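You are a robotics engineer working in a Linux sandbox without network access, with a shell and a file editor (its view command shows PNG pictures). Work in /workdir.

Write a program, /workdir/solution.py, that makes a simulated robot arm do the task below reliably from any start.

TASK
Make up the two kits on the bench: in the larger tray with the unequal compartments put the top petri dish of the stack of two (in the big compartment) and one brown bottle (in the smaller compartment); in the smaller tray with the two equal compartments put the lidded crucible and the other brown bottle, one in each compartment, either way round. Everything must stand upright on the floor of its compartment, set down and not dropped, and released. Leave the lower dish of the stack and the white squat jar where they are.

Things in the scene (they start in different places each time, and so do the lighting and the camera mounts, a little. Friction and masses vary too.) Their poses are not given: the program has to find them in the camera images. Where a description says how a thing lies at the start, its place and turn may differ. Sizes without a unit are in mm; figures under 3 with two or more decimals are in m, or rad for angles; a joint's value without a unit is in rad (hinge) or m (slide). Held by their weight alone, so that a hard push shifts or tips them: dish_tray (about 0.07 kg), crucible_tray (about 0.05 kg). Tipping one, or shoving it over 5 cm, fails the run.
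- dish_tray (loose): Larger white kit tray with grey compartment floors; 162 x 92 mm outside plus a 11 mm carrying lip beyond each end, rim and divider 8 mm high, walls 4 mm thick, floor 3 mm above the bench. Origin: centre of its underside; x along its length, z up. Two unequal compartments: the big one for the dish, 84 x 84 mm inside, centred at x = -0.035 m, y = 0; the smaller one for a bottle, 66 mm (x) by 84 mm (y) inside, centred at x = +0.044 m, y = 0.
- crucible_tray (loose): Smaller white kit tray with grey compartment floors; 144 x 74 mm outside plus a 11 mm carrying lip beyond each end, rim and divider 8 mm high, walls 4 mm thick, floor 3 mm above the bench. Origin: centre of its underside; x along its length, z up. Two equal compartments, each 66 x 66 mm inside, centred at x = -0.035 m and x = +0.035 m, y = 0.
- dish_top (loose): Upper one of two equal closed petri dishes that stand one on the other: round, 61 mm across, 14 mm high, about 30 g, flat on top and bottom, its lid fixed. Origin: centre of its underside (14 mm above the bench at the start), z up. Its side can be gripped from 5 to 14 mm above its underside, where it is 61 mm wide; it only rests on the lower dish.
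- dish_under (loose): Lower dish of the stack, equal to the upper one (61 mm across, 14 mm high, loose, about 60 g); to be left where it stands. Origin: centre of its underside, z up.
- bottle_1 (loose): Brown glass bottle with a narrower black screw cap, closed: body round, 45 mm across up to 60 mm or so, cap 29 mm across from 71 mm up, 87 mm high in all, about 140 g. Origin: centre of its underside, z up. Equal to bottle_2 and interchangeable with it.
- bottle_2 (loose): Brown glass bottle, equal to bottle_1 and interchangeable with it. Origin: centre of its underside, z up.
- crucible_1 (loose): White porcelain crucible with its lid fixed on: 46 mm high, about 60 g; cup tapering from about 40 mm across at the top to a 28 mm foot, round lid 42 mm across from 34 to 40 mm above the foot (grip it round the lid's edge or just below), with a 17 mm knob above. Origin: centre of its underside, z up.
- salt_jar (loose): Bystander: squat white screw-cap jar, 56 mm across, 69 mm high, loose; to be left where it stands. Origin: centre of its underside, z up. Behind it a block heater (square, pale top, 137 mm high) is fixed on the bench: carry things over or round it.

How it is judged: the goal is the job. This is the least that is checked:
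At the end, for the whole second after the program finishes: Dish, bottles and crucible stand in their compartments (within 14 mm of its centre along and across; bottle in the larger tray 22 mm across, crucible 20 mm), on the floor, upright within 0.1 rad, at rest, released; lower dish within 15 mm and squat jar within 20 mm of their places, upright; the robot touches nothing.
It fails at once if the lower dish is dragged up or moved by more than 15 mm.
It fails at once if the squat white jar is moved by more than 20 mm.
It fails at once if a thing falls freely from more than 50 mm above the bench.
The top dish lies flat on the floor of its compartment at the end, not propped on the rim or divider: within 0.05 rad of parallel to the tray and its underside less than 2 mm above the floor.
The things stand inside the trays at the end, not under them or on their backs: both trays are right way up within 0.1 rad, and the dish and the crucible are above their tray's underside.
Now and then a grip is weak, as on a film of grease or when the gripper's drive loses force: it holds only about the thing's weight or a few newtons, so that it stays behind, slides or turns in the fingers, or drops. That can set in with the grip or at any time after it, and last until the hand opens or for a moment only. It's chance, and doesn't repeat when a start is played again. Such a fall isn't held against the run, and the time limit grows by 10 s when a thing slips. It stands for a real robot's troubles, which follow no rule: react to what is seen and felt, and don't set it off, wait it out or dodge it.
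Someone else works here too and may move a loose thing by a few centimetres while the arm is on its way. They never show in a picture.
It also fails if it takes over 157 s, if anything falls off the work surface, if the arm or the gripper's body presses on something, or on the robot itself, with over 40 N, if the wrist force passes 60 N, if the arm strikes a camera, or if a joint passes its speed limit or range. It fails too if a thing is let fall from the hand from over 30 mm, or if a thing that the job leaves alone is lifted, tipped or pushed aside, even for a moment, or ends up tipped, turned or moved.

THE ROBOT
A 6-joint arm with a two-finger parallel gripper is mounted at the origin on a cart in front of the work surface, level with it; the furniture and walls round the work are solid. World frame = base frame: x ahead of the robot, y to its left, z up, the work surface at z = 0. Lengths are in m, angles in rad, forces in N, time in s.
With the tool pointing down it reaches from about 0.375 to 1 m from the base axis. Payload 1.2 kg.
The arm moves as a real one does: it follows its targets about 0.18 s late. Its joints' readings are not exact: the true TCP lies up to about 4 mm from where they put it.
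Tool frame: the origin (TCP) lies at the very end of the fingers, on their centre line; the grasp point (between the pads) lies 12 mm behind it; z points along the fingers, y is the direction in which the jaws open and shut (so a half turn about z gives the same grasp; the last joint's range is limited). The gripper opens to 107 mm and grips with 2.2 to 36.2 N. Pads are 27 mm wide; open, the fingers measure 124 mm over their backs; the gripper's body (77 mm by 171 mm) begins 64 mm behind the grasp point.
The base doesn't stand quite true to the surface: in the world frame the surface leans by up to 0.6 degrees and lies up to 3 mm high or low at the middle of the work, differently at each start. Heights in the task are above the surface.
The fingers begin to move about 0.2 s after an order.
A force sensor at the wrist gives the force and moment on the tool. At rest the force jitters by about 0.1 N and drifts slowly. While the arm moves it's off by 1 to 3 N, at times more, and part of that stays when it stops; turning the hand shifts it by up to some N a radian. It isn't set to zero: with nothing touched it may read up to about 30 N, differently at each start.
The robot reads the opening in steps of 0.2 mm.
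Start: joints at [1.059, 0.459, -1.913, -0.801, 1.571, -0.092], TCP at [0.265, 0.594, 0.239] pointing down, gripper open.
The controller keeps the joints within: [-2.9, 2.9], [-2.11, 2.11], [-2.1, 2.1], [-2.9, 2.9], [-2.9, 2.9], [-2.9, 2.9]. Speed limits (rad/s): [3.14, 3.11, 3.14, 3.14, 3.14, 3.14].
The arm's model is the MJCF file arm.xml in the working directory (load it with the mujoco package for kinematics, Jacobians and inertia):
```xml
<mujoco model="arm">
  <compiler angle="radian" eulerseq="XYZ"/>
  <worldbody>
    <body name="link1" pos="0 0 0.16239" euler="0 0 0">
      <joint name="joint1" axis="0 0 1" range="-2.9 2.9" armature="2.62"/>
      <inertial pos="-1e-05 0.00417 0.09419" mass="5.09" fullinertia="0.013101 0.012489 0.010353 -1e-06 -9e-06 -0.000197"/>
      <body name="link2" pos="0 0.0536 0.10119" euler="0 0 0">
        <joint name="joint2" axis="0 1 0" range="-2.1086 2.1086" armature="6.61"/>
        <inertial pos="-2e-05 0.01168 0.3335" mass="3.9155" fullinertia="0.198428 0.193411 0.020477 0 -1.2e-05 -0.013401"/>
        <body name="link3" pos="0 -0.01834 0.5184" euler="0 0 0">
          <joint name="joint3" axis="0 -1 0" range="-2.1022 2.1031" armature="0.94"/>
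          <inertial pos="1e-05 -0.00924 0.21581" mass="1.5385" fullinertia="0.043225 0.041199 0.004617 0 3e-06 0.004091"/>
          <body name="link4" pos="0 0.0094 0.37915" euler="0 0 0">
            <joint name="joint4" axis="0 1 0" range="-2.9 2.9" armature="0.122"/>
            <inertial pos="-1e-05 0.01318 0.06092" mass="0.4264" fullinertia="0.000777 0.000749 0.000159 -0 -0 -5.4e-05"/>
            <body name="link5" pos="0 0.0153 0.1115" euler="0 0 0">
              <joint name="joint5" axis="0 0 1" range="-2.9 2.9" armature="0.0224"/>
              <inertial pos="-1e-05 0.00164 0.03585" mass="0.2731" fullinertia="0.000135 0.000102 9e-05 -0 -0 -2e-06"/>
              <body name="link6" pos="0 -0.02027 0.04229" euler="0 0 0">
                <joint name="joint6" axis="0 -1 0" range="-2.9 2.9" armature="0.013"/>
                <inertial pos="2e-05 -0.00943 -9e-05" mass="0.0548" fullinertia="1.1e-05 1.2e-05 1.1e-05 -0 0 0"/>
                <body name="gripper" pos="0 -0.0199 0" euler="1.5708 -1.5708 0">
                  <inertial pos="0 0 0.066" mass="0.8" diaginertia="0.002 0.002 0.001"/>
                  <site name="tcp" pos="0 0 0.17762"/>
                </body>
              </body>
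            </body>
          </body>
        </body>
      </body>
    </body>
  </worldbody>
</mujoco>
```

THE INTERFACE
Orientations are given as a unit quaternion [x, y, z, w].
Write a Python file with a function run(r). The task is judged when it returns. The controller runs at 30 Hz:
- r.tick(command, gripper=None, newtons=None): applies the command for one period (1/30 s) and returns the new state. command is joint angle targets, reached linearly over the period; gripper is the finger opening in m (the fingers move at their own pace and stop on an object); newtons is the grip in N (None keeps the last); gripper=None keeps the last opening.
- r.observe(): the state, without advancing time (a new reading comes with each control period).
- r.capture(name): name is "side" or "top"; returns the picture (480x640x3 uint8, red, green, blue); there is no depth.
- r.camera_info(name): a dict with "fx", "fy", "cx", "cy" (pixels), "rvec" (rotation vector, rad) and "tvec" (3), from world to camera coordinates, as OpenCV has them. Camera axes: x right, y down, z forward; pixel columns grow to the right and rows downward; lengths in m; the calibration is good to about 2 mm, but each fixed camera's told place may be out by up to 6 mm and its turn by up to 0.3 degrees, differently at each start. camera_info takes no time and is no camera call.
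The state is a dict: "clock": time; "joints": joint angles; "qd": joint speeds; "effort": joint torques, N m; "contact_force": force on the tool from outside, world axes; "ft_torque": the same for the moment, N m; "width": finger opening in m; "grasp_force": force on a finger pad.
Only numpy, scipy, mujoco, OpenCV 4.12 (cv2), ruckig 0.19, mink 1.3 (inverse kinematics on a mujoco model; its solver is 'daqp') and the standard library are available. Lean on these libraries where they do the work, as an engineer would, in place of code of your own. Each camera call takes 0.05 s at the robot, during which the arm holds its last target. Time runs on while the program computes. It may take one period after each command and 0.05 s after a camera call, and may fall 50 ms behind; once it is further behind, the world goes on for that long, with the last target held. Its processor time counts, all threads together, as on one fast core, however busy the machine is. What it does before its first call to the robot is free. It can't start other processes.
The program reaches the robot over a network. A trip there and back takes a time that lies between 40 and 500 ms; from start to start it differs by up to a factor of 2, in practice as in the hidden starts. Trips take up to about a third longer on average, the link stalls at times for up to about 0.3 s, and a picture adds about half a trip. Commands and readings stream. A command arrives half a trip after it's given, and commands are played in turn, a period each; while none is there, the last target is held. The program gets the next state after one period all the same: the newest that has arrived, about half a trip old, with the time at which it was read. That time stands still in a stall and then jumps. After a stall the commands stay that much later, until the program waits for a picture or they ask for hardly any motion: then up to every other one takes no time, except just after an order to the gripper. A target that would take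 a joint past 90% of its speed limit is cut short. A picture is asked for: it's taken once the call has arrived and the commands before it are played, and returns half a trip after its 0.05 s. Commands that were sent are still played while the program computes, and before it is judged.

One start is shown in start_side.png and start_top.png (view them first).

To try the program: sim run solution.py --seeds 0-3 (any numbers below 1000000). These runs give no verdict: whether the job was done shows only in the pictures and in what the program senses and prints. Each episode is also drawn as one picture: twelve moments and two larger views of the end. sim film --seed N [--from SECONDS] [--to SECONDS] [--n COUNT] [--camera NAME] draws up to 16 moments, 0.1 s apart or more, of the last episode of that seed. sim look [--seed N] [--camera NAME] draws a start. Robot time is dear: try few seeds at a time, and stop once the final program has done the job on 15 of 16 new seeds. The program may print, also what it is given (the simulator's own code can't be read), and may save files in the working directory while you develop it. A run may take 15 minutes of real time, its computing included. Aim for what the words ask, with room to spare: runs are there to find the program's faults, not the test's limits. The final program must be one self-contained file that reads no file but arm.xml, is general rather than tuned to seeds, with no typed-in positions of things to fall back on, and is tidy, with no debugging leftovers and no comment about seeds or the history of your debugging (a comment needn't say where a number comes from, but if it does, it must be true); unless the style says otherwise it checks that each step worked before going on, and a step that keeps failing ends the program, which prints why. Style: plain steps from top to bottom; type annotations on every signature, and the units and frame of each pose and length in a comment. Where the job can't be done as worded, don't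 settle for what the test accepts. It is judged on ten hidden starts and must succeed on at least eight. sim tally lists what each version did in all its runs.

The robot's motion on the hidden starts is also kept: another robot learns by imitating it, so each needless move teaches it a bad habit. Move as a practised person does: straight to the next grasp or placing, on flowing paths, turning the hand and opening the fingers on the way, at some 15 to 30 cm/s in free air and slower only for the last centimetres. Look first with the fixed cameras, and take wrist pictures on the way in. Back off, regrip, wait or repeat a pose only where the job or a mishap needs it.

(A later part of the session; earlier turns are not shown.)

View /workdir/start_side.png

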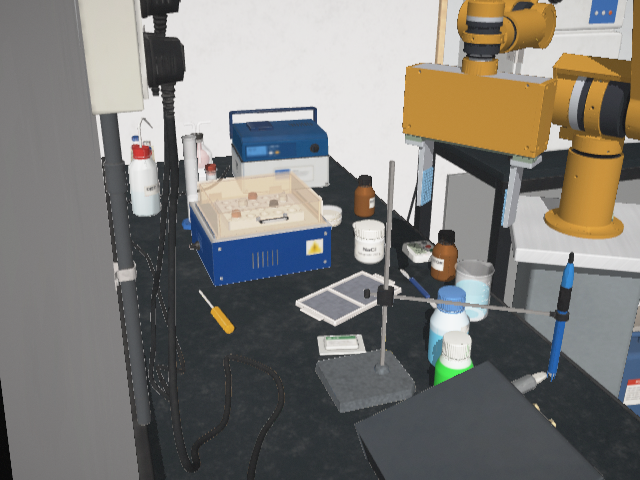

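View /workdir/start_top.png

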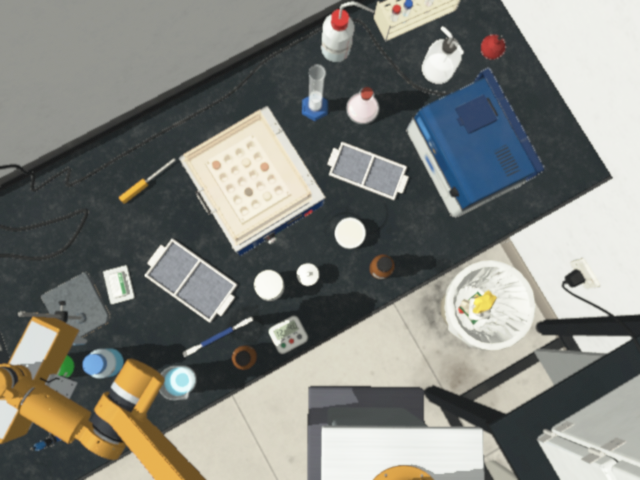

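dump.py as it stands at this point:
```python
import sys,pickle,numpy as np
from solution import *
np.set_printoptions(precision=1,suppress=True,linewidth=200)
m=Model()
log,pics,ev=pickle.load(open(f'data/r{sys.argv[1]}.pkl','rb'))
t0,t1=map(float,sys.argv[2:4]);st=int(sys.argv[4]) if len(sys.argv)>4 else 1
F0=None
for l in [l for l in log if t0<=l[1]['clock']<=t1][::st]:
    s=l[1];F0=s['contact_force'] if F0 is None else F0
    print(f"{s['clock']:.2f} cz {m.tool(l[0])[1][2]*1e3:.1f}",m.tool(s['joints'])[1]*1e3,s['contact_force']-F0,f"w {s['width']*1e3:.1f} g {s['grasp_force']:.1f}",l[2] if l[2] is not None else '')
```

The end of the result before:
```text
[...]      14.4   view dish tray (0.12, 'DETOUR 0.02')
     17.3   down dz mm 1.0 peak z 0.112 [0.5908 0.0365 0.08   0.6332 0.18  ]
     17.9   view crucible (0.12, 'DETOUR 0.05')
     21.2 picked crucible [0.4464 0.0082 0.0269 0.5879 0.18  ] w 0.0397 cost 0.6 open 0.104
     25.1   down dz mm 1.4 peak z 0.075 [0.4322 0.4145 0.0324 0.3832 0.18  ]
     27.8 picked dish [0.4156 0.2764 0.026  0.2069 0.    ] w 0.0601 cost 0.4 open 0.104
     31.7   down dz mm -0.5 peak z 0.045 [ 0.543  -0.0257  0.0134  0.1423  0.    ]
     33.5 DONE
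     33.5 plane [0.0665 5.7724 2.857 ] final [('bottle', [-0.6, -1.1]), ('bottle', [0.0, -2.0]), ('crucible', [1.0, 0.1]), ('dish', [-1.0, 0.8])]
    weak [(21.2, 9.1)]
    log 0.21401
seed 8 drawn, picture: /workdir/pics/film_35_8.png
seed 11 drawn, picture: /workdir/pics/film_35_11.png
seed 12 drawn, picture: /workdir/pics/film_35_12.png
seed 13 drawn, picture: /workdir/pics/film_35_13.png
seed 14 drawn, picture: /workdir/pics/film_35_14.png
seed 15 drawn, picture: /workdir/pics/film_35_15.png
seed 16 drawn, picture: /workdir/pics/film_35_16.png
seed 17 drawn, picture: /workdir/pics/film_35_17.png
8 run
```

```bash
cd /workdir; cp solution.py v3.py; python dump.py 0.18039 19.9 21.8 2; echo; python dump.py 0.21010 21.6 23.6 2;  python dump.py 0.21010 26.0 27.3 2; python plot.py 0.21010; sim film --seed 12 --from 20 --to 21.5 --n 6 --camera top
```

View /workdir/pics/plot.png

View /workdir/pics/path.png

```text
19.91 cz 89.3 [653.6  76.8 106.2] [0. 0. 0.] w 50.0 g 0.0 
19.98 cz 85.4 [642.9  62.  105. ] [0.1 0.4 0.3] w 54.5 g 0.0 
20.04 cz 81.3 [634.3  50.6 103.1] [-0.5  1.5  1.4] w 64.5 g 0.0 
20.11 cz 76.6 [624.7  37.8  99.9] [-1.7  0.3  0.5] w 77.9 g 0.0 
20.18 cz 71.2 [614.7  24.8  96.2] [-0.5 -0.2  0.4] w 91.7 g 0.0 
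20.24 cz 64.9 [604.5  11.6  92.3] [ 0.7 -1.   0.6] w 100.9 g 0.0 
20.28 cz 57.9 [598.1   3.3  89.9] [-0.3 -0.1  0.6] w 102.7 g 0.0 
20.38 cz 50.7 [584.8 -14.1  84.6] [-1.4 -0.2 -0.3] w 103.9 g 0.0 
20.44 cz 43.9 [576.5 -25.1  80.4] [-0.4 -0.6  1. ] w 103.9 g 0.0 
20.51 cz 38.1 [570.1 -33.   75.7] [-0.2  6.1  3.3] w 104.0 g 2.8 
20.57 cz 33.9 [565.5 -35.8  70.9] [-1.9 14.3  8.6] w 103.9 g 6.5 
20.64 cz 70.9 [562.3 -37.7  65.5] [-4.7 14.9 12.7] w 103.9 g 7.7 
20.71 cz 70.9 [560.1 -38.9  59.1] [-8.1 13.3 12.7] w 103.9 g 7.6 
20.74 cz 70.9 [559.4 -39.4  55.6] [-8.4 12.4 13.3] w 103.9 g 7.5 
20.84 cz 70.9 [558.2 -40.   45.8] [-8.  11.1  9.4] w 103.9 g 6.6 
20.92 cz 70.9 [558.8 -39.3  48.7] [-3.4  3.1 -3.8] w 103.9 g 1.6 
20.98 cz 70.9 [561.4 -37.8  57.7] [-1.8  2.3 -1.9] w 103.9 g 1.3 
21.04 cz 71.2 [564.  -36.4  66.2] [-2.9  3.3 -1.6] w 104.0 g 1.7 
21.11 cz 71.6 [565.  -35.9  70.2] [-2.8  2.7 -2.1] w 104.0 g 1.7 
21.18 cz 72.2 [565.2 -35.8  71. ] [-2.6  2.6 -2.9] w 104.0 g 1.6 
21.24 cz 72.8 [565.2 -35.8  71.1] [-2.3  2.7 -3.4] w 104.0 g 1.7 
21.31 cz 73.1 [565.2 -35.8  71.1] [-1.5  3.2 -3. ] w 103.9 g 1.6 
21.38 cz 73.3 [564.3 -36.3  70.9] [ 0.6  4.9 -0.1] w 103.9 g 1.8 
21.44 cz 73.3 [561.2 -37.9  71. ] [ 0.6  4.4 -0. ] w 103.9 g 1.6 
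21.50 cz 73.3 [555.7 -40.9  71.2] [ 1.2  5.1 -0.8] w 103.9 g 1.9 
21.57 cz 73.3 [545.3 -47.8  71.7] [-1.1 -0.8 -0.4] w 104.0 g 0.0 
21.62 cz 73.3 [536.9 -53.3  72.2] [-1.5 -1.   0.8] w 104.0 g 0.0 
21.71 cz 73.3 [522.4 -62.3  73.1] [-1.2 -0.7  0.6] w 104.0 g 0.0 
21.78 cz 73.3 [509.1 -70.3  73.4] [-1.9 -0.7  0.9] w 104.0 g 0.0 

21.62 cz 37.7 [548.4 143.6  87. ] [0. 0. 0.] w 104.0 g 0.0 
21.69 cz 30.2 [534.3 150.8  80.8] [-0.  -0.5  0.4] w 104.0 g 0.0 
21.77 cz 26.1 [518.  159.2  71.5] [-0.5  0.3 -0.8] w 104.0 g 0.0 
21.84 cz 24.5 [506.7 165.1  62.8] [-1.2  1.1 -0.4] w 104.0 g 0.0 
21.88 cz 24.3 [501.7 167.7  57.9] [-0.8  0.  -0.4] w 104.0 g 0.0 
21.95 cz 24.3 [492.2 172.5  46.8] [-0.9  0.6 -0.7] w 104.0 g 0.0 0.0
22.03 cz 24.3 [484.8 175.8  36.1] [-0.5  0.4 -0. ] w 104.0 g 0.0 
22.11 cz 24.3 [481.  177.3  29.7] [-0.2 -0.3 -0.8] w 104.0 g 0.0 
22.51 cz 24.3 [478.5 178.1  24.8] [-0.   0.1  0.2] w 79.6 g 0.0 
22.58 cz 24.3 [478.3 178.2  24.6] [-0.  -0.   0.2] w 64.0 g 0.0 
22.63 cz 24.3 [478.3 178.2  24.5] [-0.1 -0.   0.1] w 53.6 g 0.0 
22.72 cz 24.3 [478.2 178.2  24.4] [-0.1  0.1  1. ] w 40.2 g 12.0 
22.78 cz 24.4 [478.2 178.3  24.4] [-0.1  0.2  1.2] w 40.0 g 12.0 
22.83 cz 25.3 [478.2 178.3  24.4] [-0.   0.   1.2] w 40.0 g 12.0 
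22.92 cz 28.0 [478.1 178.3  24.4] [-0.1  0.2  0.3] w 40.3 g 3.7 
22.95 cz 33.0 [478.1 178.3  24.3] [-0.2  0.2  0.3] w 40.6 g 1.9 
23.02 cz 40.1 [478.  178.3  24.3] [-0.2  0.2  0.2] w 40.6 g 1.6 
23.11 cz 48.3 [478.  178.3  24.3] [-0.1  0.1  0.1] w 40.6 g 1.5 
23.18 cz 56.3 [477.9 178.3  24.6] [ 0.   0.2 -0.4] w 40.6 g 1.5 
23.25 cz 63.2 [477.5 178.2  26.6] [-0.4  0.1 -1.1] w 40.6 g 1.5 
23.32 cz 68.8 [477.4 178.3  31. ] [-0.3  0.2 -1.4] w 40.6 g 1.5 
23.38 cz 73.3 [477.2 179.1  37.4] [-0.4  0.8 -0.8] w 31.7 g 0.0 
23.44 cz 73.3 [476.6 180.8  43.9] [-0.2 -0.2 -0.5] w 10.6 g 0.0 
23.52 cz 73.3 [474.6 185.7  52.5] [ 0.5  0.1 -0.6] w 2.1 g 0.0 
23.55 cz 73.3 [473.2 189.1  56.2] [-0.1 -0.2 -0.2] w 1.1 g 0.0 
26.07 cz 24.3 [463.6 205.4  55.9] [0. 0. 0.] w 104.0 g 0.0 
26.14 cz 24.3 [468.3 195.5  47. ] [ 2.  -0.5 -0.2] w 104.0 g 0.0 0.0
26.21 cz 24.3 [471.7 188.2  38.5] [ 0.8 -1.1 -0.8] w 104.0 g 0.0 
26.27 cz 24.3 [473.7 183.6  32. ] [ 1.3 -0.8 -0.4] w 104.0 g 0.0 
26.68 cz 24.3 [476.8 179.3  24.9] [ 0.7 -0.1 -0.3] w 76.1 g 0.0 
26.72 cz 24.3 [476.8 179.2  24.9] [ 0.8 -0.1 -0.5] w 67.5 g 0.0 
26.81 cz 24.3 [476.8 179.1  24.7] [ 0.9 -0.1 -0.4] w 48.3 g 0.0 
26.87 cz 24.3 [476.8 179.   24.6] [0.8 0.5 0.8] w 39.9 g 12.0 
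26.94 cz 24.4 [476.8 179.   24.6] [0.5 0.2 1.5] w 39.9 g 12.0 
27.01 cz 25.3 [476.8 178.9  24.6] [0.6 0.5 1.4] w 39.9 g 12.0 
27.07 cz 28.0 [476.8 178.9  24.5] [0.4 0.5 2.5] w 39.9 g 12.0 
27.13 cz 33.0 [476.8 178.9  24.5] [0.3 0.6 2.9] w 39.9 g 12.0 
27.21 cz 40.1 [476.8 178.9  24.5] [0.5 0.5 2.9] w 39.9 g 12.0 
27.27 cz 48.4 [476.8 178.8  24.5] [0.6 0.7 2.1] w 39.9 g 12.0 
picture: /workdir/pics/part_0_12.png
```

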